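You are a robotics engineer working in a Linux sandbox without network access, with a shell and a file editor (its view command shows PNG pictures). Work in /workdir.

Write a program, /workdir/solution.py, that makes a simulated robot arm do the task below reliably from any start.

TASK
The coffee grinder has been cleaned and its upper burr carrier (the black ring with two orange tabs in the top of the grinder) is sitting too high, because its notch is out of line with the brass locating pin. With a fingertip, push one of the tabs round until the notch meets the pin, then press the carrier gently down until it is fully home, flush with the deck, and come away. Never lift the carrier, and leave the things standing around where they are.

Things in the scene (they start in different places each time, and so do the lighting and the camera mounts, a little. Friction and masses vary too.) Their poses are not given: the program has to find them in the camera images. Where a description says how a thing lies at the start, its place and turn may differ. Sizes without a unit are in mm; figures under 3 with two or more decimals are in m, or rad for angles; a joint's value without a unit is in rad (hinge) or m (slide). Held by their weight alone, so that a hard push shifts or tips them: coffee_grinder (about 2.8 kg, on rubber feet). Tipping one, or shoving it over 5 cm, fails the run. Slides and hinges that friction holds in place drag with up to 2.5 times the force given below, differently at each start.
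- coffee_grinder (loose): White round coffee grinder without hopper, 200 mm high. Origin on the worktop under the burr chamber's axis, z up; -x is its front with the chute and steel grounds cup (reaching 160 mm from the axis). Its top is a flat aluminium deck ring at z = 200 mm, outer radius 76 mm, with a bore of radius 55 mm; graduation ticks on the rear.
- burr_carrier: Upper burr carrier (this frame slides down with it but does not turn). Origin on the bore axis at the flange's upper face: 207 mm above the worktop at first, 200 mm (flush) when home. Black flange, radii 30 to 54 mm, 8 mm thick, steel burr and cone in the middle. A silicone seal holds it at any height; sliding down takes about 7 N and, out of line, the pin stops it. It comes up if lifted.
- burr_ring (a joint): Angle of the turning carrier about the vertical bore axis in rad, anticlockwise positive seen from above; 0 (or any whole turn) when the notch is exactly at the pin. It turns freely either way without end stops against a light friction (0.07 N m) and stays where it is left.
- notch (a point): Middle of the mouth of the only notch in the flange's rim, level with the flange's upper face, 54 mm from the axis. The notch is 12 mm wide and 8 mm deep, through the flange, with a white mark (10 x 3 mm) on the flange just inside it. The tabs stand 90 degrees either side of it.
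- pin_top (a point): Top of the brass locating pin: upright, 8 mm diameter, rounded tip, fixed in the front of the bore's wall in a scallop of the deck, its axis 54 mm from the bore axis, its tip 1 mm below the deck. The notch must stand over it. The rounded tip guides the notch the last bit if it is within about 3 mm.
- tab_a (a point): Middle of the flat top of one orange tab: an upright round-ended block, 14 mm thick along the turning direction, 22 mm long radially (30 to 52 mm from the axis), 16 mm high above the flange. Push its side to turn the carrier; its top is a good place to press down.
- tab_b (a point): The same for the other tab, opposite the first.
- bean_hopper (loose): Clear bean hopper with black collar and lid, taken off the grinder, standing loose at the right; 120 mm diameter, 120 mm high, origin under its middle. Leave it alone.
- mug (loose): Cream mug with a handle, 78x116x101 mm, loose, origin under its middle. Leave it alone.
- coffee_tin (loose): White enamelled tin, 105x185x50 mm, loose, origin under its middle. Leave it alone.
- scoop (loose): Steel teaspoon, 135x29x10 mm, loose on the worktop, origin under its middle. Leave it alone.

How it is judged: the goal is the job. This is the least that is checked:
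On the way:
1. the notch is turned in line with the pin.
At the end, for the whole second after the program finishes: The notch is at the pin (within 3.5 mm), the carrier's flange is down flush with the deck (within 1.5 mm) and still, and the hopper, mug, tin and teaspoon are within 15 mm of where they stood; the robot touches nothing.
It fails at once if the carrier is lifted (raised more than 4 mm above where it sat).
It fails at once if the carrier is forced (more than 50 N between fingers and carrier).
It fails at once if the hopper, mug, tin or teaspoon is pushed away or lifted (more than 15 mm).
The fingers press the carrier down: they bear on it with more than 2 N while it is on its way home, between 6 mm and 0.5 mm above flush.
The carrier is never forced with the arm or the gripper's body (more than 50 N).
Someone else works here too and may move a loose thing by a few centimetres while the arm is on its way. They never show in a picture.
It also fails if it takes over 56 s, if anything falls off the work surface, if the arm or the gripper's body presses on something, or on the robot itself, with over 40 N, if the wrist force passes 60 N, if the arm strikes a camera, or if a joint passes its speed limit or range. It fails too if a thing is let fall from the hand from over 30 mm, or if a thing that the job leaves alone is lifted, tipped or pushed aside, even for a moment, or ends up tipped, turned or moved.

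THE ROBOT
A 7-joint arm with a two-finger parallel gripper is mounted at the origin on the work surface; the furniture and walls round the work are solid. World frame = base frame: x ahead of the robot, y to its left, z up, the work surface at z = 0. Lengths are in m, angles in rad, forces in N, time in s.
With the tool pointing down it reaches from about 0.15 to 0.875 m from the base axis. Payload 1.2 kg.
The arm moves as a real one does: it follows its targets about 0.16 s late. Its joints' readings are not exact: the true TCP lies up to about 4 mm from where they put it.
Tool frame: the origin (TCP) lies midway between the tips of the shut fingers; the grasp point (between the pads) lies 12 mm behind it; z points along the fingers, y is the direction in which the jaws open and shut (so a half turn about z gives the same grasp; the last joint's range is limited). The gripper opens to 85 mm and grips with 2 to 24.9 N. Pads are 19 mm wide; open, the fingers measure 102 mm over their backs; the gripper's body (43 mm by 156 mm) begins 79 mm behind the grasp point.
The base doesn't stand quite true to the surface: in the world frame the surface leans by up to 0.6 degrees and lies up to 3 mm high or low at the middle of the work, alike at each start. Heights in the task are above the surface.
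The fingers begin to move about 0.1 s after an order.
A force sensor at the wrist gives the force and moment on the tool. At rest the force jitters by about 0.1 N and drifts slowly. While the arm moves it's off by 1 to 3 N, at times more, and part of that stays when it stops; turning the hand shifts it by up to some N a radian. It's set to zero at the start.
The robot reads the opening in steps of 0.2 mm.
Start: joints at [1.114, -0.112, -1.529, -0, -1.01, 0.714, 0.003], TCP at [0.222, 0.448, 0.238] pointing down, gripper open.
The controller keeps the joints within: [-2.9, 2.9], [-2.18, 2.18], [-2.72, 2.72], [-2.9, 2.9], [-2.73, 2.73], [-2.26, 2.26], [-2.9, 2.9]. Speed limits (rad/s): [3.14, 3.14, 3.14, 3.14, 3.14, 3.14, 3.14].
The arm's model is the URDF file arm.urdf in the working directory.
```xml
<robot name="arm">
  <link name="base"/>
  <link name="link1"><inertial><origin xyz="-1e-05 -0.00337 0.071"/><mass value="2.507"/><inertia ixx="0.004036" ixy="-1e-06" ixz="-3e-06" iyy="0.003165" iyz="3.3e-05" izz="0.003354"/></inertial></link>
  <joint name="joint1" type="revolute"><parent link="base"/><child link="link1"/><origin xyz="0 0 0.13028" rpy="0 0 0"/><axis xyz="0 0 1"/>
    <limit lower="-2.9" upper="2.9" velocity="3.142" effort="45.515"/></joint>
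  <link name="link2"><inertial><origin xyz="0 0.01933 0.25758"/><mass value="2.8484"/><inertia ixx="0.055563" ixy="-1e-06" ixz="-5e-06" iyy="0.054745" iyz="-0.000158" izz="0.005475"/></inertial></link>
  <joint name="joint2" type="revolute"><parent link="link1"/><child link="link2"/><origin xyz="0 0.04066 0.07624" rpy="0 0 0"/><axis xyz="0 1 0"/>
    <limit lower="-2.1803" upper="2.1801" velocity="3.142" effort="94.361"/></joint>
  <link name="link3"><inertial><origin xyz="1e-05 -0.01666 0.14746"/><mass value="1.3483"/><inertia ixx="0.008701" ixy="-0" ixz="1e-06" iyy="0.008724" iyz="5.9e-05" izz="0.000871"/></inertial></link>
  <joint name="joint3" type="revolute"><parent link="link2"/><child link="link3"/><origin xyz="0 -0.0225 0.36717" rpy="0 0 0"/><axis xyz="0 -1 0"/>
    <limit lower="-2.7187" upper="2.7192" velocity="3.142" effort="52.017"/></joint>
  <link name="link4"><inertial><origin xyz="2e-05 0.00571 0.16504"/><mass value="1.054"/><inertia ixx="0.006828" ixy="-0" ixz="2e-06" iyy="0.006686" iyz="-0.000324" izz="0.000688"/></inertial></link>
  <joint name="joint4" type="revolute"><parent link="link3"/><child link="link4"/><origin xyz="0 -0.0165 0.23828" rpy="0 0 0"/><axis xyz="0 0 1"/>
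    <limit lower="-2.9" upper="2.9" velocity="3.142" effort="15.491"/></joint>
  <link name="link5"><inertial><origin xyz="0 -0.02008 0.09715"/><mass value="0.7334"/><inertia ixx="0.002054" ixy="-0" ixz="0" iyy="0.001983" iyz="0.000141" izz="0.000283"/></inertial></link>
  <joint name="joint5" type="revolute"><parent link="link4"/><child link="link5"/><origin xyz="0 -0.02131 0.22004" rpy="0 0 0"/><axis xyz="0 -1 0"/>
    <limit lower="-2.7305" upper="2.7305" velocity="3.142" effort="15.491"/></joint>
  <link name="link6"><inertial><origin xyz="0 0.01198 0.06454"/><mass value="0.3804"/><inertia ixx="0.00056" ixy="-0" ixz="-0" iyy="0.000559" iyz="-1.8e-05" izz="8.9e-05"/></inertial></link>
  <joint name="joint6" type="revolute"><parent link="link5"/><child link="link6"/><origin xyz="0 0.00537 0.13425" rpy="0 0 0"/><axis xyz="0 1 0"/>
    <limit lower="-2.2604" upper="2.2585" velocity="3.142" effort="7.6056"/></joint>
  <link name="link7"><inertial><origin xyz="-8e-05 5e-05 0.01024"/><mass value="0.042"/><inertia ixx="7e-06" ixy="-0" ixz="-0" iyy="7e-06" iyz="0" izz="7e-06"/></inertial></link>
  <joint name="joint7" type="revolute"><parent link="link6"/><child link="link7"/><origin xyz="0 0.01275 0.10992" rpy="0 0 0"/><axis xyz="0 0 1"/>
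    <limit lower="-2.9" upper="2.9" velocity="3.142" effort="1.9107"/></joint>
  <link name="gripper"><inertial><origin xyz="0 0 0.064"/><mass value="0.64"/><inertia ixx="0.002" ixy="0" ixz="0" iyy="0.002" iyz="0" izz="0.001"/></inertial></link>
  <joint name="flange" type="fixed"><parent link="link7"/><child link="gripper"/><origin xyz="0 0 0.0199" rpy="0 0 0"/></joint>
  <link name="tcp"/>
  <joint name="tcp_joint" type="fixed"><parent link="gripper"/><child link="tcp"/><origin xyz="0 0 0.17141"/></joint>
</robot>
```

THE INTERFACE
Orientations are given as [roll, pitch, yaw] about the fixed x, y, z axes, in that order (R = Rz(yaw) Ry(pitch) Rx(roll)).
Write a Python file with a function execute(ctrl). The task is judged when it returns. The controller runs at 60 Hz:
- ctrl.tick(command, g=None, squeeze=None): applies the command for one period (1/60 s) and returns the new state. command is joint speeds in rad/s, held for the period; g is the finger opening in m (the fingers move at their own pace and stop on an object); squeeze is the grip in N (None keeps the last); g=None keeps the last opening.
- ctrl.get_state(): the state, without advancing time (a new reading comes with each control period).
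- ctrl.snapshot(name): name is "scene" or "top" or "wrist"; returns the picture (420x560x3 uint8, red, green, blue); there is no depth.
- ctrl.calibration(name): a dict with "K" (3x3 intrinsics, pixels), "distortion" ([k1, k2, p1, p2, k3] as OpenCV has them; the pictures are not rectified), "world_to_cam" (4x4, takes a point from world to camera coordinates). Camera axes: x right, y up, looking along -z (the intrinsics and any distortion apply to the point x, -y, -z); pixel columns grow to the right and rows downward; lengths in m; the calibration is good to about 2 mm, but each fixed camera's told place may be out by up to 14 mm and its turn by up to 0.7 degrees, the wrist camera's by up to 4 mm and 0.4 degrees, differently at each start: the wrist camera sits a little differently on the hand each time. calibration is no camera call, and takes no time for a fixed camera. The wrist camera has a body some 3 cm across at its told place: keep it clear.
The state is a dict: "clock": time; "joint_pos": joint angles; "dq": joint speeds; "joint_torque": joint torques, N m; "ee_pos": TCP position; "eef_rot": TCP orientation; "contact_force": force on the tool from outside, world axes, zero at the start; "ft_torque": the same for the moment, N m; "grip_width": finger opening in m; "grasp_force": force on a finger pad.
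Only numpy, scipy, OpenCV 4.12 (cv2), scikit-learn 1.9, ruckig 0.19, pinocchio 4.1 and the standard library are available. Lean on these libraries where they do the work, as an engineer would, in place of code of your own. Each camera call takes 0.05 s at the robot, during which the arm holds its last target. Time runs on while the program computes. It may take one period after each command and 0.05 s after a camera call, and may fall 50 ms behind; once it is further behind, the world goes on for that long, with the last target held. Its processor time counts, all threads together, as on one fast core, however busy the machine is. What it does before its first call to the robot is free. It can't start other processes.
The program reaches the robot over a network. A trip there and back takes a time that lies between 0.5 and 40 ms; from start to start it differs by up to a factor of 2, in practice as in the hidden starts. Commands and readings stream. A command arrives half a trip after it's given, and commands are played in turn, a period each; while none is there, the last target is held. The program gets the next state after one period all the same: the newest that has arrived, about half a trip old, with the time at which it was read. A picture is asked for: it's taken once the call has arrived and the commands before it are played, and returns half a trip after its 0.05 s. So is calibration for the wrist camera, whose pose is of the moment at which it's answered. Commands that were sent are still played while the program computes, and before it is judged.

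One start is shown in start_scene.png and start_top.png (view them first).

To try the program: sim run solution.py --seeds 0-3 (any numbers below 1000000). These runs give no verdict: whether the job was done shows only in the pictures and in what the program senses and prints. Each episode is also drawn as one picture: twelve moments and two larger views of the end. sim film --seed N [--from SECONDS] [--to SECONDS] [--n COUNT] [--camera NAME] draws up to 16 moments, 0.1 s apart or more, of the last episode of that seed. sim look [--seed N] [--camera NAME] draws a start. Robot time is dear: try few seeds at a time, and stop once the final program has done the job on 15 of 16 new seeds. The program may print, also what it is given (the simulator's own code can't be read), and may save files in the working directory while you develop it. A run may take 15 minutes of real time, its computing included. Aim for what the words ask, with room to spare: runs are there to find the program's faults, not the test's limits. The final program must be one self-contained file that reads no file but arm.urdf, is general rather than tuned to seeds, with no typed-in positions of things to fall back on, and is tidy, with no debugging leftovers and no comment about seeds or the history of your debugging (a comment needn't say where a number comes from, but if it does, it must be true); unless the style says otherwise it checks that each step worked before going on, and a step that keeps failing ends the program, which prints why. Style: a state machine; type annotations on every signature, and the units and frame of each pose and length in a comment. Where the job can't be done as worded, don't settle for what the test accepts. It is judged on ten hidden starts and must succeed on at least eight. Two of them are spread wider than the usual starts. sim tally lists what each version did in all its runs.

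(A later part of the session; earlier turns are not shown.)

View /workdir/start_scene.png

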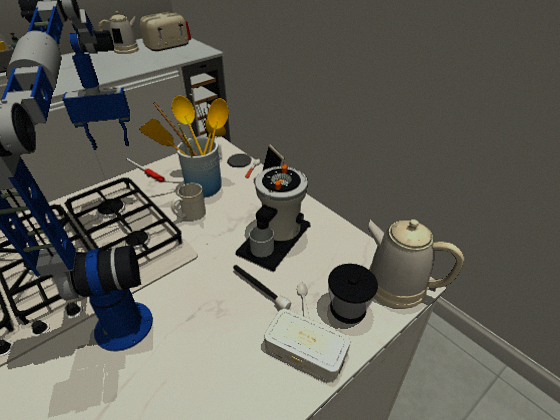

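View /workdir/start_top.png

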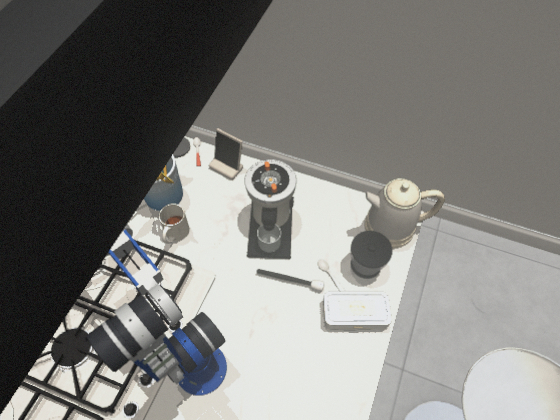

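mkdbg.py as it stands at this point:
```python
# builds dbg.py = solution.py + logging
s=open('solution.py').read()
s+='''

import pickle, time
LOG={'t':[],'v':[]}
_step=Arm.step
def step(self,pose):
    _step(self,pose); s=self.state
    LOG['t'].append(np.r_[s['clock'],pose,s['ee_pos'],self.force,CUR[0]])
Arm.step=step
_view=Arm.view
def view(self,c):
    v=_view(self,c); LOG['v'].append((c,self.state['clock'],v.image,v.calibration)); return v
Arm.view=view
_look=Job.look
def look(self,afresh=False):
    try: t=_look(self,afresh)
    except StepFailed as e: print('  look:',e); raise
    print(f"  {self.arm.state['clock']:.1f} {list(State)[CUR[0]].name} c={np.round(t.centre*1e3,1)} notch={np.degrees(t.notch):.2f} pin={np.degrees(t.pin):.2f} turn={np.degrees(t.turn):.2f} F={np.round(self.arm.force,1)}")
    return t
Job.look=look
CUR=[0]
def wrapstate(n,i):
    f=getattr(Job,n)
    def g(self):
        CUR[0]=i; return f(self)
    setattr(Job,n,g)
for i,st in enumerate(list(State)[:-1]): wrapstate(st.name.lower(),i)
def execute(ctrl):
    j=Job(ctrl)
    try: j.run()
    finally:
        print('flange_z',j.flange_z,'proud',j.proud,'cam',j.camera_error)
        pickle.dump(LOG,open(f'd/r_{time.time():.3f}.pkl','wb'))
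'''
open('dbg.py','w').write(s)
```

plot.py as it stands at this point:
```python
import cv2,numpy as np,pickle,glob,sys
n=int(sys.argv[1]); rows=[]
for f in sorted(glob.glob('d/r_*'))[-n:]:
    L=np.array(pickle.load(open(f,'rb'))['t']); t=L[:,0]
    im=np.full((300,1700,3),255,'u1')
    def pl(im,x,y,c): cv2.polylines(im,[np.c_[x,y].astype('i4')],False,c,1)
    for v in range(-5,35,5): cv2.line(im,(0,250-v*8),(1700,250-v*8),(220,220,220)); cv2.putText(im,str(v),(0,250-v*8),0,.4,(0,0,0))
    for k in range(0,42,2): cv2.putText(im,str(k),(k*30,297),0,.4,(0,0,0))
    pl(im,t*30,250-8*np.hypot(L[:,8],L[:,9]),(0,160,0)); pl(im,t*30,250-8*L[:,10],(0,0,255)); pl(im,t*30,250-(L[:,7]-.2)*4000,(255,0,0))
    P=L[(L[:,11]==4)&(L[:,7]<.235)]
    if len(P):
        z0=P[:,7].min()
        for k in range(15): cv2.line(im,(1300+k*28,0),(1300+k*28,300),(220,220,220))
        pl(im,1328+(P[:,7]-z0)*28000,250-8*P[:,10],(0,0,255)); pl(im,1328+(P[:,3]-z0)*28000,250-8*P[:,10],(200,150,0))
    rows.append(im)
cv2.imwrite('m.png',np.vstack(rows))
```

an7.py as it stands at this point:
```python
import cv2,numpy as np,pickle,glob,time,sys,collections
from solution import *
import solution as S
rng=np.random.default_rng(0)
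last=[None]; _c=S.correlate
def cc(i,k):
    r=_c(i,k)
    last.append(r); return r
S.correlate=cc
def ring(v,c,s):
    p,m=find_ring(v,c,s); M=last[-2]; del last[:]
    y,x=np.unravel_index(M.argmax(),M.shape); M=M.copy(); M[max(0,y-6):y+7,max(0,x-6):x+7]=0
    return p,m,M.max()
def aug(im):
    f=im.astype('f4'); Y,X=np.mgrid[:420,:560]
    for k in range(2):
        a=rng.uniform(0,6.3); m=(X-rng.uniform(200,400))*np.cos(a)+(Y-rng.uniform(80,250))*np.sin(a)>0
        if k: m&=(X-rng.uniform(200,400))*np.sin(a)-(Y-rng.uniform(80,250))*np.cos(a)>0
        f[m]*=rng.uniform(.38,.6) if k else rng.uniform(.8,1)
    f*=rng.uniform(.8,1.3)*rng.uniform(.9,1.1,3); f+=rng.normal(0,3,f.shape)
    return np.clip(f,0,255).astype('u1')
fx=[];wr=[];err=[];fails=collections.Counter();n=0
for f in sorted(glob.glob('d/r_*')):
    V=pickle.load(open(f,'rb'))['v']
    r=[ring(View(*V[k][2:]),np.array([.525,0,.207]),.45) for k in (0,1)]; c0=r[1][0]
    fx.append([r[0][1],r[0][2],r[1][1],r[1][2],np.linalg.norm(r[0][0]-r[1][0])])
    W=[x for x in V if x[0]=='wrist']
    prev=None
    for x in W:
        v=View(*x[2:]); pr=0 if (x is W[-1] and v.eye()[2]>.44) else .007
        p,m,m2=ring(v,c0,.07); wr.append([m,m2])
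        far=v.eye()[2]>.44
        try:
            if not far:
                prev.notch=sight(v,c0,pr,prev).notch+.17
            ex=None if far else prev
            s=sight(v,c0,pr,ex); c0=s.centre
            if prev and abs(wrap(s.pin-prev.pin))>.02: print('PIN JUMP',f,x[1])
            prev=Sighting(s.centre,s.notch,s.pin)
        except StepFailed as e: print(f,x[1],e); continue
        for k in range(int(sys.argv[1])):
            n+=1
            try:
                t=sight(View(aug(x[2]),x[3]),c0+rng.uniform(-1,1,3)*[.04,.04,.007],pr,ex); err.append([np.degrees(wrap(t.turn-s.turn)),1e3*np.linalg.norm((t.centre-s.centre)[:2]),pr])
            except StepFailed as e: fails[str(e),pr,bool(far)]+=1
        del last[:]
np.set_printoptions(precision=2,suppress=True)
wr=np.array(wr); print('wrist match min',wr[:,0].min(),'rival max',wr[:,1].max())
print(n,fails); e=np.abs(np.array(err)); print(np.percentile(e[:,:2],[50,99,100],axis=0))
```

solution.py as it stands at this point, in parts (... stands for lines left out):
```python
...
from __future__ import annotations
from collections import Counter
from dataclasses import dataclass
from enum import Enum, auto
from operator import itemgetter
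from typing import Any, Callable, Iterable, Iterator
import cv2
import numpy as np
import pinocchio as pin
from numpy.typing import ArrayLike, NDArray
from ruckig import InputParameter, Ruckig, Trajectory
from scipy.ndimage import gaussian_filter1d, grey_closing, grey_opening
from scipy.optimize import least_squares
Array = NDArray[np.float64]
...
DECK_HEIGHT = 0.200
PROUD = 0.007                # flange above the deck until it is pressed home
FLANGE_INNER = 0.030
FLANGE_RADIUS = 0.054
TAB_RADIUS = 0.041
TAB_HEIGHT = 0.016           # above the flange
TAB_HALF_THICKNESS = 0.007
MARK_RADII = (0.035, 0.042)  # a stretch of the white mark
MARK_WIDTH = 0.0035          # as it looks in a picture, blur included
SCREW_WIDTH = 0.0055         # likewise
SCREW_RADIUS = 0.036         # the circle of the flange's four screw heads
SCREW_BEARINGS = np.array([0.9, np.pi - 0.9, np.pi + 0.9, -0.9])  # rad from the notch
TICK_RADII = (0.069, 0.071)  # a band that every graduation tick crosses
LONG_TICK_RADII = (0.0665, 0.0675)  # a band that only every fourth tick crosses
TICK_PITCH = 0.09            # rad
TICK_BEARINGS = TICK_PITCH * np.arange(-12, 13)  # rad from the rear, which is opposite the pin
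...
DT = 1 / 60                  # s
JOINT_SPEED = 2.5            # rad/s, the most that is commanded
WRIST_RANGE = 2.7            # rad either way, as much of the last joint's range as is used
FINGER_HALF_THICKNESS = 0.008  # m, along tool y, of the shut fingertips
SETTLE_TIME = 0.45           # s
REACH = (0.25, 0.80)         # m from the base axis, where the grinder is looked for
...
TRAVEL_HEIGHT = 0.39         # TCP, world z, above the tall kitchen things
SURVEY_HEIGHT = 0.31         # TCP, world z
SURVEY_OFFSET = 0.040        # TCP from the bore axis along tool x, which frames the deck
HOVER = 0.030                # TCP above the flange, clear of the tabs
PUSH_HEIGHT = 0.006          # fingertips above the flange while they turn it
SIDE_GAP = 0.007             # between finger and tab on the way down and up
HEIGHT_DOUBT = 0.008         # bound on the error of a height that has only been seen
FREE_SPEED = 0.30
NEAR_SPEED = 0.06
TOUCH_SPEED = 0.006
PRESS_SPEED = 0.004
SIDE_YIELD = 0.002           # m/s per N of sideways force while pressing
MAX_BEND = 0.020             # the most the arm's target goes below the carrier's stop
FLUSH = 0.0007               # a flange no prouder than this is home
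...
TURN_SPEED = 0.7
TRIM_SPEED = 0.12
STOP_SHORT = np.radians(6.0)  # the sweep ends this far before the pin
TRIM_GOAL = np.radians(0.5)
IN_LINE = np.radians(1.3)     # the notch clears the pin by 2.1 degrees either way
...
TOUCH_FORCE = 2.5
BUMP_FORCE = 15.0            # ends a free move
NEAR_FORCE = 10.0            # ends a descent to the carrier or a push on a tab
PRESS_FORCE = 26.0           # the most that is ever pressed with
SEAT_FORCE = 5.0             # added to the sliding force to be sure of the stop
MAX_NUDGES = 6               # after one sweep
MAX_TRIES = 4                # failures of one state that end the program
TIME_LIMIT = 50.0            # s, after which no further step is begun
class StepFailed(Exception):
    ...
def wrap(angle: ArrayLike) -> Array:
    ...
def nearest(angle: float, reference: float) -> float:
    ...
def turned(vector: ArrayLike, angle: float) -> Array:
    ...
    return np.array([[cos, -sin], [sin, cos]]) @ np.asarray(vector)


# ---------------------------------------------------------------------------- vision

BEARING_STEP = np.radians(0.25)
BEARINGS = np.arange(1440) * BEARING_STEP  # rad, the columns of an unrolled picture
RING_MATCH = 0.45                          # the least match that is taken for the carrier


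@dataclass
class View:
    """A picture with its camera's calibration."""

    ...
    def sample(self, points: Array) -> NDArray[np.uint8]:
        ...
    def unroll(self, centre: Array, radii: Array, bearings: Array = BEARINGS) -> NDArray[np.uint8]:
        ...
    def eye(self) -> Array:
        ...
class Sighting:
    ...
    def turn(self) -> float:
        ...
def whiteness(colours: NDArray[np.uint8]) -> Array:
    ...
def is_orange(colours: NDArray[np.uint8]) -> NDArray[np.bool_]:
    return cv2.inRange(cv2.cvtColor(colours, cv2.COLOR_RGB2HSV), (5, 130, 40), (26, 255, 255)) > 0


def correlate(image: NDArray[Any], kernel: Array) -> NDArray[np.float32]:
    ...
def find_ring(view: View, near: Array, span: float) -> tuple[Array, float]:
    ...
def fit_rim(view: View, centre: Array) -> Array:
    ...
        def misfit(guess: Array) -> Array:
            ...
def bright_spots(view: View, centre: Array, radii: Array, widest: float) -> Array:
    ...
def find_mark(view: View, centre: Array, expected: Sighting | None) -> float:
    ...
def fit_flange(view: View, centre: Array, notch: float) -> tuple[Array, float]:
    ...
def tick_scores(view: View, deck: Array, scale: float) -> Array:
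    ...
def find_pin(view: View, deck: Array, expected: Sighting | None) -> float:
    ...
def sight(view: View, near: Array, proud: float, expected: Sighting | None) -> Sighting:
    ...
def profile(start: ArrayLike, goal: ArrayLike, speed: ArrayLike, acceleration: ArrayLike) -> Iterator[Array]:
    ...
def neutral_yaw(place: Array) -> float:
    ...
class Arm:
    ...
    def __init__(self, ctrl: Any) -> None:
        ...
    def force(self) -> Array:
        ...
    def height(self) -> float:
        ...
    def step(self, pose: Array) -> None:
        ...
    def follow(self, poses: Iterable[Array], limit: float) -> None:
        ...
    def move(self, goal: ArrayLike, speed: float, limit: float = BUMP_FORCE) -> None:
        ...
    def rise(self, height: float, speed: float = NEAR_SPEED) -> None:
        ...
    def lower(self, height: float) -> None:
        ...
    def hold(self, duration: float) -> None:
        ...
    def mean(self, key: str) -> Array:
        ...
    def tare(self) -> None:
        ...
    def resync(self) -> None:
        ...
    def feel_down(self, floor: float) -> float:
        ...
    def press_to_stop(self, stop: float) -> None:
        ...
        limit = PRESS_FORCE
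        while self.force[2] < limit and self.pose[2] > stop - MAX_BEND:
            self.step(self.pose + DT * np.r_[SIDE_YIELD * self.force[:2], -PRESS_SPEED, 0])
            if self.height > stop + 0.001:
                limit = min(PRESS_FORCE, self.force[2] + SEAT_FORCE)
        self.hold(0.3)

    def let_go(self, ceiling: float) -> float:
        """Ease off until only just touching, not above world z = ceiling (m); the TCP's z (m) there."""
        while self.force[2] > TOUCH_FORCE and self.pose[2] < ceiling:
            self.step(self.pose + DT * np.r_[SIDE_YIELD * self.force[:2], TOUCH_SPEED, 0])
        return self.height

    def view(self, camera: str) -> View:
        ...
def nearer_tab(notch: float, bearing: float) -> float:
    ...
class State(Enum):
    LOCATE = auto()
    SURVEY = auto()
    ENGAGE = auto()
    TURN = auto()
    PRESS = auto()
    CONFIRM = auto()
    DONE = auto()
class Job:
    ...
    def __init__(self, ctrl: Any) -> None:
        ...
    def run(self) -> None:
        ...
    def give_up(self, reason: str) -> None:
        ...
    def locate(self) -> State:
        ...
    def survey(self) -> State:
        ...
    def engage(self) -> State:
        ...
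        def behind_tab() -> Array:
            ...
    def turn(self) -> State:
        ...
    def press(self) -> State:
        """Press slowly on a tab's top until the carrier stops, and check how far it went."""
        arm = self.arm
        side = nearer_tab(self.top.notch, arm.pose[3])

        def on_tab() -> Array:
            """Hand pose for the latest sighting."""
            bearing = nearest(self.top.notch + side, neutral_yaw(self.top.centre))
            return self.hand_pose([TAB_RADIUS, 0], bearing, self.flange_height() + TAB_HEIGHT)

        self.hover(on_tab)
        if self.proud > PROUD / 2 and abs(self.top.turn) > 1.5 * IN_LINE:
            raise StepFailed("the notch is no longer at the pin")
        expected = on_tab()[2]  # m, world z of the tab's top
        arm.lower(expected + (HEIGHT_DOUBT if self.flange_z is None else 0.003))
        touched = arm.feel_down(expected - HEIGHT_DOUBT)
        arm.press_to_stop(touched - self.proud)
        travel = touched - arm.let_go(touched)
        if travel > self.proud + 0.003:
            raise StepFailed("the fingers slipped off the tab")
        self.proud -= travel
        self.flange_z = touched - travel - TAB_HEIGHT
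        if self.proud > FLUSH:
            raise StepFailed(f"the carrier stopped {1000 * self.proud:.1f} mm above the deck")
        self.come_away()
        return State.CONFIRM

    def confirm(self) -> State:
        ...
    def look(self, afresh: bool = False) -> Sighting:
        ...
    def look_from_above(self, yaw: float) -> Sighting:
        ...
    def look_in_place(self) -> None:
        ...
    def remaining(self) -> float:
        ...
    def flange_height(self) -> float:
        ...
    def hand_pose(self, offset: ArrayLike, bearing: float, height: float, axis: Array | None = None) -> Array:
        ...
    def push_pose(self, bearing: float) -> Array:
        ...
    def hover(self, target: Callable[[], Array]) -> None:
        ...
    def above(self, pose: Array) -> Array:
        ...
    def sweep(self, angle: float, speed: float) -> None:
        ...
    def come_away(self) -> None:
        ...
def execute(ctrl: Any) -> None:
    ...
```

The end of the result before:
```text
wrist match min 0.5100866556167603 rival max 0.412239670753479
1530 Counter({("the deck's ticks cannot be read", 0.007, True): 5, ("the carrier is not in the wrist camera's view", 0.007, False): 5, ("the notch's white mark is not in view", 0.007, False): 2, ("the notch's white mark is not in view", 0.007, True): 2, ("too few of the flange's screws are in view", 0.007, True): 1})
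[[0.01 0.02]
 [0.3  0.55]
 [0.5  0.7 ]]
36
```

```bash
cd /workdir; python - <<'E'
s=open('solution.py').read()
s=s.replace("(5, 130, 40)","(5, 90, 40)")
s=s.replace("RING_MATCH = 0.45 ","RING_MATCH = 0.35 ")
open('solution.py','w').write(s)
a=open('an7.py').read()
a=a.replace("    f*=rng.uniform(.8","    if rng.random()<.5: f=f*.85+(rng.uniform(20,70)*np.exp(-((X-rng.uniform(150,450))**2+(Y-rng.uniform(50,300))**2)/2/rng.uniform(50,150)**2))[...,None]\n    f*=rng.uniform(.8").replace("wr=np.array(wr);","print(np.array(fx).min(0),np.array(fx).max(0)); wr=np.array(wr);")
open('an7.py','w').write(a)
E
python an7.py 10; python mkdbg.py; sim run dbg.py --seeds 2000,2006,1005 | grep -v drawn; python plot.py 3
```

View /workdir/m.png

```text
[0.66 0.47 0.77 0.4  0.  ] [0.83 0.64 0.83 0.56 0.03]
wrist match min 0.5100866556167603 rival max 0.412239670753479
1530 Counter({("the deck's ticks cannot be read", 0.007, True): 13, ("the notch's white mark is not in view", 0.007, False): 5, ("the flange's rim does not fit a circle", 0.007, True): 4, ("the deck's ticks cannot be read", 0.007, False): 3, ("too little of the flange's rim is in view", 0.007, True): 2, ("the notch's white mark is not in view", 0.007, True): 2, ("the notch's white mark is not in view", 0, True): 1})
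[[0.01 0.03]
 [0.27 0.54]
 [0.8  0.64]]
seed 2000: ran (35.62 s, 0.09 s of it while the program computed)
  peaks (forces smoothed over 0.04 s; joint_speed as a share of its limit): {'wrist_N': 12.48, 'joint_speed': 0.63}; upsets: ['coffee_grinder was moved 18 mm at 8.8 s']
  printed:
      4.9 SURVEY c=[536.  -53.5 206.2] notch=-9.66 pin=172.50 turn=-177.84 F=[ 0.6 -0.2  0.2]
      7.7 SURVEY c=[536.8 -54.  206.7] notch=-9.69 pin=172.50 turn=-177.81 F=[ 0.5 -0.3  0.1]
      10.6 ENGAGE c=[554.5 -54.3 205. ] notch=-9.84 pin=172.50 turn=-177.66 F=[ 0.4 -0.2  0.2]
      11.6 ENGAGE c=[554.6 -54.2 205. ] notch=-9.78 pin=172.50 turn=-177.72 F=[ 0.5 -0.4 -0.1]
      15.9 ENGAGE c=[554.5 -54.4 204.8] notch=-9.74 pin=172.50 turn=-177.76 F=[-0.1  0.2  0.1]
      21.6 TURN c=[555.1 -53.4 204.5] notch=179.14 pin=172.50 turn=-6.64 F=[-2.2 -0.4  1.6]
      23.1 TURN c=[555.1 -53.4 204.5] notch=173.63 pin=172.50 turn=-1.13 F=[-2.  -0.2  1.8]
      24.0 TURN c=[555.1 -53.4 204.5] notch=172.92 pin=172.50 turn=-0.42 F=[-2.2 -0.7  1.3]
      26.1 PRESS c=[554.6 -53.6 204.9] notch=172.88 pin=172.25 turn=-0.63 F=[-0.1  0.4 -0.1]
      34.2 CONFIRM c=[554.4 -53.5 203.2] notch=174.40 pin=171.75 turn=-2.65 F=[-0.3 -0.1 -0. ]
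    Done: the flange is -0.03 mm from flush by touch, the notch 2.49 mm from the pin by sight.
    flange_z 0.19682377706157111 proud -2.8011349341389678e-05 cam [-0.00021612 -0.00042491]
seed 2006: ran (33.32 s, 0.16 s of it while the program computed)
  peaks (forces smoothed over 0.04 s; joint_speed as a share of its limit): {'wrist_N': 12.23, 'joint_speed': 0.64}; upsets: ['coffee_grinder was moved 24 mm at 8.9 s']
  printed:
      4.8 SURVEY c=[600.8  37.1 204.9] notch=-67.27 pin=174.75 turn=-117.98 F=[ 0.2 -0.3  0. ]
      7.5 SURVEY c=[606.6  40.4 205.6] notch=-67.16 pin=174.75 turn=-118.09 F=[-0.1 -0.4 -0.4]
      9.8 ENGAGE c=[619.8  57.2 204.5] notch=-67.19 pin=174.75 turn=-118.06 F=[-0.1 -0.3 -0.4]
      10.8 ENGAGE c=[620.   56.7 204.6] notch=-67.15 pin=175.00 turn=-117.85 F=[ 0.2 -0.3 -0. ]
      14.9 ENGAGE c=[620.2  56.6 204.6] notch=-67.12 pin=175.00 turn=-117.88 F=[ 0.1  0.  -0.6]
      19.2 TURN c=[619.8  57.2 204.8] notch=-178.41 pin=174.75 turn=-6.84 F=[-1.8 -1.1  1.4]
      20.7 TURN c=[619.8  57.2 204.9] notch=175.95 pin=174.75 turn=-1.20 F=[-2.  -1.1  1.6]
      21.6 TURN c=[619.8  57.2 204.8] notch=175.05 pin=174.75 turn=-0.30 F=[-1.8 -1.3  1.5]
      23.6 PRESS c=[619.5  57.  205.1] notch=175.07 pin=174.75 turn=-0.32 F=[ 0.  -0.7 -0.1]
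      31.9 CONFIRM c=[619.8  56.6 201.9] notch=177.02 pin=174.75 turn=-2.27 F=[-0.1 -0.2 -0.1]
    Done: the flange is 0.04 mm from flush by touch, the notch 2.14 mm from the pin by sight.
    flange_z 0.19802228662410193 proud 3.7978318713238236e-05 cam [ 0.00155032 -0.00294637]
seed 1005: ran (31.54 s, 0.07 s of it while the program computed)
  peaks (forces smoothed over 0.04 s; joint_speed as a share of its limit): {'wrist_N': 12.43, 'joint_speed': 0.63}
  printed:
      4.8 SURVEY c=[622.9  -7.7 204.7] notch=107.10 pin=-174.00 turn=78.90 F=[0.1 0.1 0.3]
      7.6 SURVEY c=[621.2 -14.2 206.4] notch=107.10 pin=-174.00 turn=78.90 F=[0.2 0.2 0.3]
      9.7 ENGAGE c=[621.5 -11.6 205. ] notch=107.13 pin=-174.00 turn=78.87 F=[0.1 0.2 0.1]
      14.0 ENGAGE c=[621.7 -11.6 205.3] notch=107.16 pin=-174.00 turn=78.84 F=[-0.1  0.2 -0. ]
      17.2 TURN c=[622.9 -11.7 204.9] notch=178.92 pin=-173.75 turn=7.33 F=[-4.   1.3 -0.3]
      18.7 TURN c=[623.1 -11.7 204.9] notch=-175.22 pin=-174.00 turn=1.22 F=[-3.6  2.5 -0.5]
      19.7 TURN c=[623.1 -11.7 204.9] notch=-174.31 pin=-174.00 turn=0.31 F=[-3.6  3.  -1. ]
      21.7 PRESS c=[622.8 -11.5 205.3] notch=-174.24 pin=-174.00 turn=0.24 F=[-0.2 -0.1 -0. ]
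      30.2 CONFIRM c=[621.6 -10.7 202.8] notch=-174.23 pin=-174.00 turn=0.23 F=[ 0.4 -0.2 -0.1]
    Done: the flange is 0.11 mm from flush by touch, the notch 0.22 mm from the pin by sight.
    flange_z 0.19659284590839549 proud 0.0001085390461442121 cam [-0.00326965  0.00069758]
3 run
```

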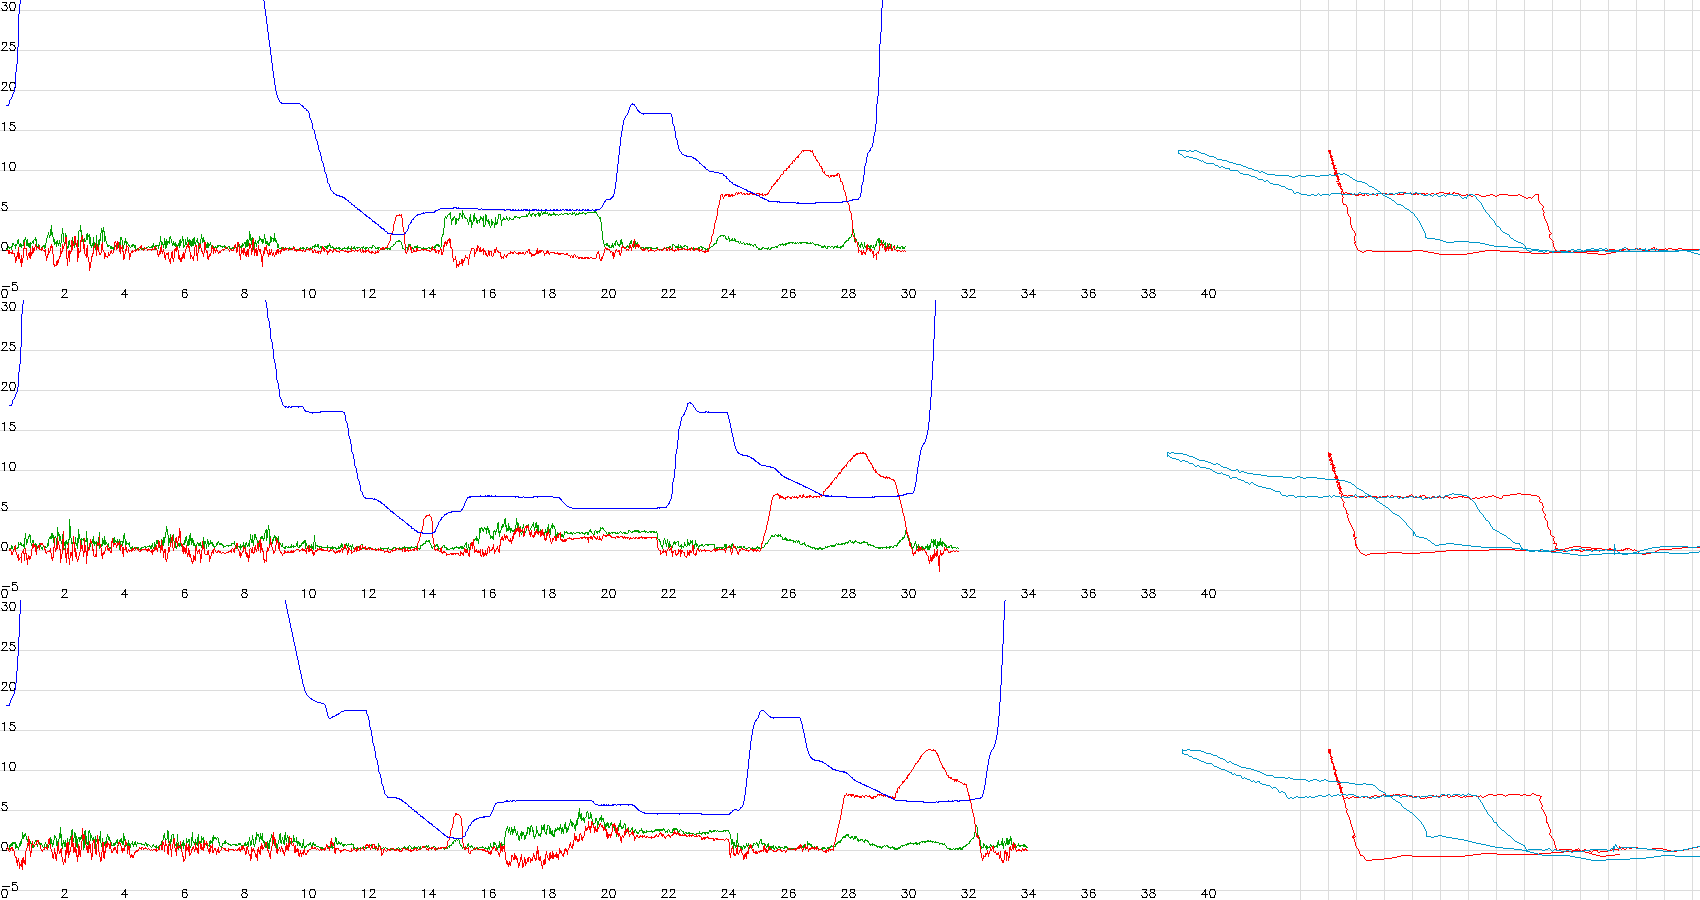

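```bash
cd /workdir; cat > an11.py <<'E'
import numpy as np,pickle,glob,sys
np.set_printoptions(precision=2,suppress=True,linewidth=150)
for f in sorted(glob.glob('d/r_*'))[-int(sys.argv[1]):]:
    L=np.array(pickle.load(open(f,'rb'))['t']); P=L[L[:,11]==4]; i=np.where(P[:,10]>1.5)[0]; P=P[i[0]-12:i[-1]+30]
    print('t  target  measured  force')
    for r in P[::10]: print(f'{r[0]:.2f}',(r[1:4]-P[0,1:4])*1e3,(r[5:8]-P[0,5:8])*1e3,r[8:11])
E
python an11.py 2
```

```text
t  target  measured  force
25.26 [0. 0. 0.] [0. 0. 0.] [-0.25 -0.17  0.12]
25.43 [ 0.  0. -1.] [ 0.02 -0.07 -0.68] [-0.28 -0.08  0.99]
25.59 [-0.08  0.02 -1.9 ] [ 0.08  0.01 -0.95] [-0.79  0.36  3.52]
25.76 [-0.54  0.11 -2.57] [ 0.15  0.09 -1.22] [-1.74  0.36  6.52]
25.93 [-1.11  0.29 -3.23] [ 0.13  0.11 -2.12] [-1.62  0.54  6.94]
26.09 [-1.67  0.47 -3.9 ] [ 0.08  0.06 -3.31] [-1.26  0.39  6.54]
26.26 [-2.07  0.66 -4.57] [ 0.1   0.07 -3.96] [-1.05  0.61  6.55]
26.43 [-2.42  0.88 -5.23] [ 0.05  0.07 -4.57] [-0.95  0.62  6.68]
26.59 [-2.71  1.1  -5.9 ] [ 0.05  0.13 -5.14] [-0.74  0.62  6.46]
26.76 [-2.97  1.22 -6.57] [ 0.01  0.16 -5.74] [-0.77  0.29  6.7 ]
26.93 [-3.18  1.31 -7.23] [-0.    0.18 -6.31] [-0.45  0.25  6.72]
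27.09 [-3.31  1.33 -7.9 ] [ 0.01  0.18 -6.91] [-0.24 -0.04  6.53]
27.26 [-3.35  1.37 -8.57] [-0.02  0.18 -7.58] [-0.08 -0.06  6.67]
27.43 [-3.4   1.36 -9.23] [-0.02  0.16 -8.23] [-0.    0.13  6.76]
27.59 [-3.48  1.37 -9.9 ] [-0.03  0.22 -8.34] [-0.36  0.02  7.81]
27.76 [ -3.64   1.4  -10.57] [-0.03  0.24 -8.46] [-0.45  0.12  8.47]
27.93 [ -3.83   1.37 -11.23] [ 0.01  0.28 -8.48] [-0.71 -0.17  9.33]
28.09 [ -4.07   1.33 -11.9 ] [ 0.03  0.25 -8.56] [-0.71 -0.12 10.15]
28.26 [ -4.35   1.31 -12.57] [ 0.04  0.32 -8.62] [-0.84 -0.02 10.85]
28.43 [ -4.69   1.3  -13.23] [ 0.08  0.31 -8.64] [-0.94 -0.13 11.55]
28.59 [ -4.76   1.3  -13.37] [ 0.05  0.35 -8.73] [-0.88 -0.13 12.02]
28.76 [ -4.76   1.3  -13.37] [ 0.03  0.33 -8.78] [-0.96 -0.11 12.2 ]
28.93 [ -5.07   1.26 -12.37] [ 0.04  0.29 -8.69] [-0.67 -0.11 11.43]
29.09 [ -5.28   1.19 -11.37] [-0.    0.34 -8.62] [-0.54 -0.2  10.35]
29.26 [ -5.39   1.13 -10.37] [-0.05  0.27 -8.53] [-0.23 -0.25  9.53]
29.43 [-5.41  1.04 -9.37] [-0.03  0.24 -8.52] [ 0.04 -0.28  9.2 ]
29.59 [-5.38  0.95 -8.37] [-0.02  0.29 -8.52] [ 0.11 -0.33  9.05]
29.76 [-5.34  0.85 -7.37] [-0.08  0.28 -8.47] [ 0.29 -0.14  8.78]
29.93 [-5.18  0.82 -6.37] [-0.13  0.21 -8.33] [ 0.76 -0.05  7.33]
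30.09 [-4.82  0.78 -5.37] [-0.18  0.13 -8.1 ] [ 1.52 -0.09  4.87]
30.26 [-4.33  0.76 -4.54] [-1.87 -0.08 -7.85] [1.47 0.29 2.14]
30.43 [-4.33  0.76  0.56] [-6.09 -0.46 -7.61] [ 0.02 -0.18 -0.27]
30.59 [-4.33  0.76  7.13] [-5.86  0.02 -1.66] [ 0.34 -0.05 -0.09]
t  target  measured  force
27.68 [0. 0. 0.] [0. 0. 0.] [-0.27 -0.08 -0.01]
27.84 [ 0.  0. -1.] [ 0.02  0.09 -0.65] [-0.49  0.05  1.02]
28.01 [-0.16  0.04 -1.83] [ 0.1   0.12 -0.93] [-0.88  0.15  3.89]
28.18 [-0.6   0.19 -2.5 ] [ 0.18  0.17 -1.21] [-1.56  0.46  6.86]
28.34 [-1.17  0.35 -3.17] [ 0.15  0.17 -2.18] [-1.36  0.52  6.98]
28.51 [-1.66  0.54 -3.83] [ 0.07  0.2  -3.29] [-1.25  0.6   6.81]
28.68 [-2.06  0.76 -4.5 ] [ 0.07  0.18 -3.91] [-1.11  0.58  6.63]
28.84 [-2.37  1.   -5.17] [ 0.04  0.22 -4.47] [-0.98  0.8   6.82]
29.01 [-2.62  1.25 -5.83] [ 0.02  0.22 -5.03] [-0.37  0.47  6.7 ]
29.18 [-2.79  1.39 -6.5 ] [ 0.    0.25 -5.64] [-0.29  0.47  6.64]
29.34 [-2.88  1.51 -7.17] [ 0.02  0.23 -6.23] [-0.17  0.31  6.93]
29.51 [-2.97  1.6  -7.83] [-0.01  0.3  -6.89] [-0.35  0.27  6.66]
29.68 [-3.05  1.72 -8.5 ] [-0.02  0.26 -7.53] [0.05 0.24 6.66]
29.84 [-3.04  1.81 -9.17] [-0.01  0.32 -8.19] [0.09 0.04 6.52]
30.01 [-3.08  1.83 -9.83] [ 0.03  0.33 -8.33] [-0.27  0.11  8.06]
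30.18 [ -3.25   1.87 -10.5 ] [ 0.02  0.35 -8.41] [-0.62  0.08  8.8 ]
30.34 [ -3.48   1.88 -11.17] [ 0.04  0.4  -8.51] [-0.91 -0.1   9.67]
30.51 [ -3.75   1.85 -11.83] [ 0.05  0.4  -8.56] [-0.94 -0.03 10.67]
30.68 [ -4.03   1.86 -12.5 ] [ 0.04  0.41 -8.63] [-0.94  0.15 11.5 ]
30.84 [ -4.22   1.89 -12.9 ] [ 0.08  0.42 -8.66] [-0.9   0.3  12.37]
31.01 [ -4.22   1.89 -12.9 ] [ 0.1   0.44 -8.67] [-1.09  0.32 12.55]
31.18 [ -4.42   1.94 -12.3 ] [ 0.09  0.46 -8.71] [-0.99  0.26 12.39]
31.34 [ -4.72   1.97 -11.3 ] [ 0.07  0.39 -8.62] [-0.83 -0.17 10.99]
31.51 [ -4.97   1.92 -10.3 ] [ 0.05  0.35 -8.49] [-0.59 -0.17  9.95]
31.68 [-5.06  1.87 -9.3 ] [-0.01  0.4  -8.42] [-0.1  -0.06  9.02]
31.84 [-5.07  1.85 -8.3 ] [-0.01  0.38 -8.39] [-0.07 -0.04  8.73]
32.01 [-5.1  1.8 -7.3] [-0.03  0.38 -8.36] [ 0.03 -0.25  8.45]
32.17 [-5.04  1.76 -6.3 ] [-0.07  0.37 -8.36] [ 0.42 -0.14  8.17]
32.34 [-4.82  1.66 -5.3 ] [-0.1   0.31 -8.15] [ 1.11 -0.32  6.17]
32.51 [-4.35  1.52 -4.3 ] [-0.25  0.23 -7.91] [ 2.29 -0.63  3.01]
32.67 [-4.28  1.5  -1.64] [-4.98  0.61 -7.72] [ 1.07 -0.45  0.28]
32.84 [-4.28  1.5   6.23] [-7.34  1.13 -4.  ] [-0.29 -0.04 -0.85]
```

```bash
cd /workdir; python - <<'E'
s=open('solution.py').read()
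def rep(a,b):
    global s
    assert a in s,a
    s=s.replace(a,b)
a=s.index("    def let_go("); b=s.index("    def view(")
s=s[:a]+'''    def let_go(self, start: Array) -> float:
        """Ease off a press begun at the hand pose start until only just touching; the TCP's z (m) there.

        What the hand gave sideways is taken back as the load falls, so the fingers leave straight up.
        """
        heights = [self.pose[2], max(self.pose[2], self.height) + 0.002]  # m, world z: loaded, unloaded
        given = self.pose - start
        while self.force[2] > TOUCH_FORCE and self.pose[2] < start[2] + PROUD:
            pose = start + given * np.interp(self.pose[2], heights, [1, 0])
            pose[2] = self.pose[2] + TOUCH_SPEED * DT
            self.step(pose)
        return self.height

'''+s[b:]
rep('''        arm.press_to_stop(touched - self.proud)
        travel = touched - arm.let_go(touched)
''','''        start = arm.pose
        arm.press_to_stop(touched - self.proud)
        travel = touched - arm.let_go(start)
''')
open('solution.py','w').write(s)
E
python mkdbg.py; sim run dbg.py --seeds 2000,2006 | grep -E "seed|PRESS|CONF|Done|Stop|fail"; python an11.py 2 | awk 'NR%2==0 || NR>0' | grep -vE "^$" | tail -75
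```

```text
seed 2000: ran (35.64 s, 0.17 s of it while the program computed)
      26.1 PRESS c=[554.5 -53.6 204.8] notch=172.93 pin=172.25 turn=-0.68 F=[-0.1  0.2 -0.2]
      34.3 CONFIRM c=[554.4 -54.5 203.3] notch=172.88 pin=172.25 turn=-0.63 F=[-0.4 -0.3  0.1]
    Done: the flange is 0.00 mm from flush by touch, the notch 0.60 mm from the pin by sight.
seed 2006: ran (33.3 s, 0.16 s of it while the program computed)
      23.6 PRESS c=[619.5  57.  205.1] notch=175.07 pin=174.75 turn=-0.32 F=[ 0.  -0.7 -0.1]
      31.9 CONFIRM c=[619.8  56.6 201.8] notch=175.10 pin=174.75 turn=-0.35 F=[-0.1 -0.4 -0.2]
    Done: the flange is -0.04 mm from flush by touch, the notch 0.33 mm from the pin by sight.
seed 2000 drawn, picture: /workdir/pics/film_46_2000.png
seed 2006 drawn, picture: /workdir/pics/film_46_2006.png
t  target  measured  force
25.26 [0. 0. 0.] [0. 0. 0.] [-0.25 -0.17  0.12]
25.43 [ 0.  0. -1.] [ 0.02 -0.07 -0.68] [-0.28 -0.08  0.99]
25.59 [-0.08  0.02 -1.9 ] [ 0.08  0.01 -0.95] [-0.79  0.36  3.52]
25.76 [-0.54  0.11 -2.57] [ 0.15  0.09 -1.22] [-1.74  0.36  6.52]
25.93 [-1.11  0.29 -3.23] [ 0.13  0.11 -2.12] [-1.62  0.54  6.94]
26.09 [-1.67  0.47 -3.9 ] [ 0.08  0.06 -3.31] [-1.26  0.39  6.54]
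26.26 [-2.07  0.66 -4.57] [ 0.1   0.07 -3.96] [-1.05  0.61  6.55]
26.43 [-2.42  0.88 -5.23] [ 0.05  0.07 -4.57] [-0.95  0.62  6.68]
26.59 [-2.71  1.1  -5.9 ] [ 0.05  0.13 -5.14] [-0.74  0.62  6.46]
26.76 [-2.97  1.22 -6.57] [ 0.01  0.16 -5.74] [-0.77  0.29  6.7 ]
26.93 [-3.18  1.31 -7.23] [-0.    0.18 -6.31] [-0.45  0.25  6.72]
27.09 [-3.31  1.33 -7.9 ] [ 0.01  0.18 -6.91] [-0.24 -0.04  6.53]
27.26 [-3.35  1.37 -8.57] [-0.02  0.18 -7.58] [-0.08 -0.06  6.67]
27.43 [-3.4   1.36 -9.23] [-0.02  0.16 -8.23] [-0.    0.13  6.76]
27.59 [-3.48  1.37 -9.9 ] [-0.03  0.22 -8.34] [-0.36  0.02  7.81]
27.76 [ -3.64   1.4  -10.57] [-0.03  0.24 -8.46] [-0.45  0.12  8.47]
27.93 [ -3.83   1.37 -11.23] [ 0.01  0.28 -8.48] [-0.71 -0.17  9.33]
28.09 [ -4.07   1.33 -11.9 ] [ 0.03  0.25 -8.56] [-0.71 -0.12 10.15]
28.26 [ -4.35   1.31 -12.57] [ 0.04  0.32 -8.62] [-0.84 -0.02 10.85]
28.43 [ -4.69   1.3  -13.23] [ 0.08  0.31 -8.64] [-0.94 -0.13 11.55]
28.59 [ -4.76   1.3  -13.37] [ 0.05  0.35 -8.73] [-0.88 -0.13 12.02]
28.76 [ -4.76   1.3  -13.37] [ 0.03  0.33 -8.78] [-0.96 -0.11 12.2 ]
28.93 [ -4.2    1.15 -12.37] [ 0.05  0.31 -8.73] [-0.8  -0.1  12.02]
29.09 [ -3.59   0.98 -11.37] [ 0.01  0.37 -8.74] [-0.68 -0.1  11.83]
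29.26 [ -2.97   0.81 -10.37] [-0.05  0.27 -8.58] [-0.2  -0.23 10.19]
29.43 [-2.36  0.64 -9.37] [-0.03  0.21 -8.45] [ 0.03 -0.35  8.38]
29.59 [-1.75  0.48 -8.37] [-0.02  0.24 -8.36] [ 0.14 -0.37  7.27]
29.76 [-1.13  0.31 -7.37] [-0.06  0.22 -8.24] [ 0.02 -0.2   6.05]
29.93 [-0.52  0.14 -6.37] [-0.06  0.14 -8.11] [-0.09  0.07  4.88]
30.09 [ 0.    0.   -5.37] [-0.05  0.07 -7.98] [0.13 0.23 3.4 ]
30.26 [ 0.    0.   -4.57] [-0.07  0.02 -7.87] [-0.1   0.16  1.98]
30.43 [0.   0.   1.39] [-0.5  -0.16 -7.41] [ 0.02 -0.16 -0.5 ]
30.59 [0.   0.   7.16] [-0.98 -0.37 -1.11] [ 0.3  -0.06 -0.1 ]
t  target  measured  force
27.72 [0. 0. 0.] [0. 0. 0.] [-0.54 -0.17  0.01]
27.88 [ 0.  0. -1.] [ 0.04  0.02 -0.65] [-0.6  -0.02  1.03]
28.05 [-0.12  0.01 -1.87] [ 0.06  0.09 -0.95] [-1.12  0.32  3.78]
28.22 [-0.58  0.13 -2.53] [ 0.15  0.13 -1.18] [-1.91  0.38  6.77]
28.38 [-1.15  0.26 -3.2 ] [ 0.11  0.16 -2.19] [-1.66  0.44  6.87]
28.55 [-1.67  0.42 -3.87] [ 0.1   0.16 -2.96] [-1.58  0.72  6.75]
28.72 [-2.08  0.6  -4.53] [ 0.06  0.19 -3.53] [-1.18  0.62  6.67]
28.88 [-2.4   0.82 -5.2 ] [ 0.06  0.19 -4.06] [-0.96  0.79  6.78]
29.05 [-2.62  1.01 -5.87] [ 0.02  0.18 -4.71] [-0.69  0.51  6.49]
29.22 [-2.82  1.19 -6.53] [ 0.02  0.18 -5.23] [-0.34  0.64  6.77]
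29.38 [-2.91  1.38 -7.2 ] [-0.    0.22 -5.87] [-0.25  0.27  6.94]
29.55 [-3.02  1.52 -7.87] [ 0.    0.22 -6.53] [-0.5   0.5   6.68]
29.72 [-3.07  1.66 -8.53] [-0.04  0.26 -7.21] [0.1  0.25 6.6 ]
29.88 [-3.07  1.74 -9.2 ] [-0.01  0.26 -7.75] [0.03 0.14 6.64]
30.05 [-3.08  1.76 -9.87] [-0.01  0.33 -8.25] [-0.24  0.12  7.36]
30.22 [ -3.22   1.79 -10.53] [ 0.03  0.31 -8.37] [-0.43 -0.08  8.33]
30.38 [ -3.43   1.77 -11.2 ] [ 0.03  0.32 -8.45] [-0.63  0.03  9.31]
30.55 [ -3.65   1.77 -11.87] [ 0.03  0.35 -8.57] [-0.85 -0.02 10.18]
30.72 [ -3.93   1.79 -12.53] [ 0.03  0.37 -8.63] [-0.99  0.12 11.14]
30.88 [ -4.18   1.82 -13.07] [ 0.09  0.44 -8.62] [-1.04  0.16 11.97]
31.05 [ -4.18   1.82 -13.07] [ 0.02  0.45 -8.71] [-1.03  0.01 12.17]
31.22 [ -4.01   1.75 -12.67] [ 0.06  0.4  -8.72] [-0.89  0.06 12.23]
31.38 [ -3.44   1.5  -11.67] [ 0.04  0.42 -8.72] [-0.87  0.   12.15]
31.55 [ -2.87   1.25 -10.67] [ 0.02  0.42 -8.68] [-0.58  0.02 11.82]
31.72 [-2.3   1.   -9.67] [-0.02  0.37 -8.45] [ 0.04 -0.12  9.25]
31.88 [-1.73  0.76 -8.67] [-0.04  0.33 -8.4 ] [-0.17 -0.19  8.06]
32.05 [-1.16  0.51 -7.67] [-0.03  0.31 -8.29] [-0.22 -0.28  6.87]
32.22 [-0.59  0.26 -6.67] [-0.03  0.25 -8.1 ] [-0.13 -0.2   5.84]
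32.38 [-0.02  0.01 -5.67] [-0.04  0.19 -8.05] [-0.23  0.15  4.3 ]
32.55 [ 0.    0.   -4.67] [-0.04  0.16 -7.85] [0.05 0.14 2.44]
32.72 [ 0.   0.  -1.3] [-0.01  0.06 -7.54] [ 0.22  0.15 -0.11]
32.88 [0.   0.   6.45] [-2.06 -0.03 -3.37] [-0.49 -0.32 -0.74]
```

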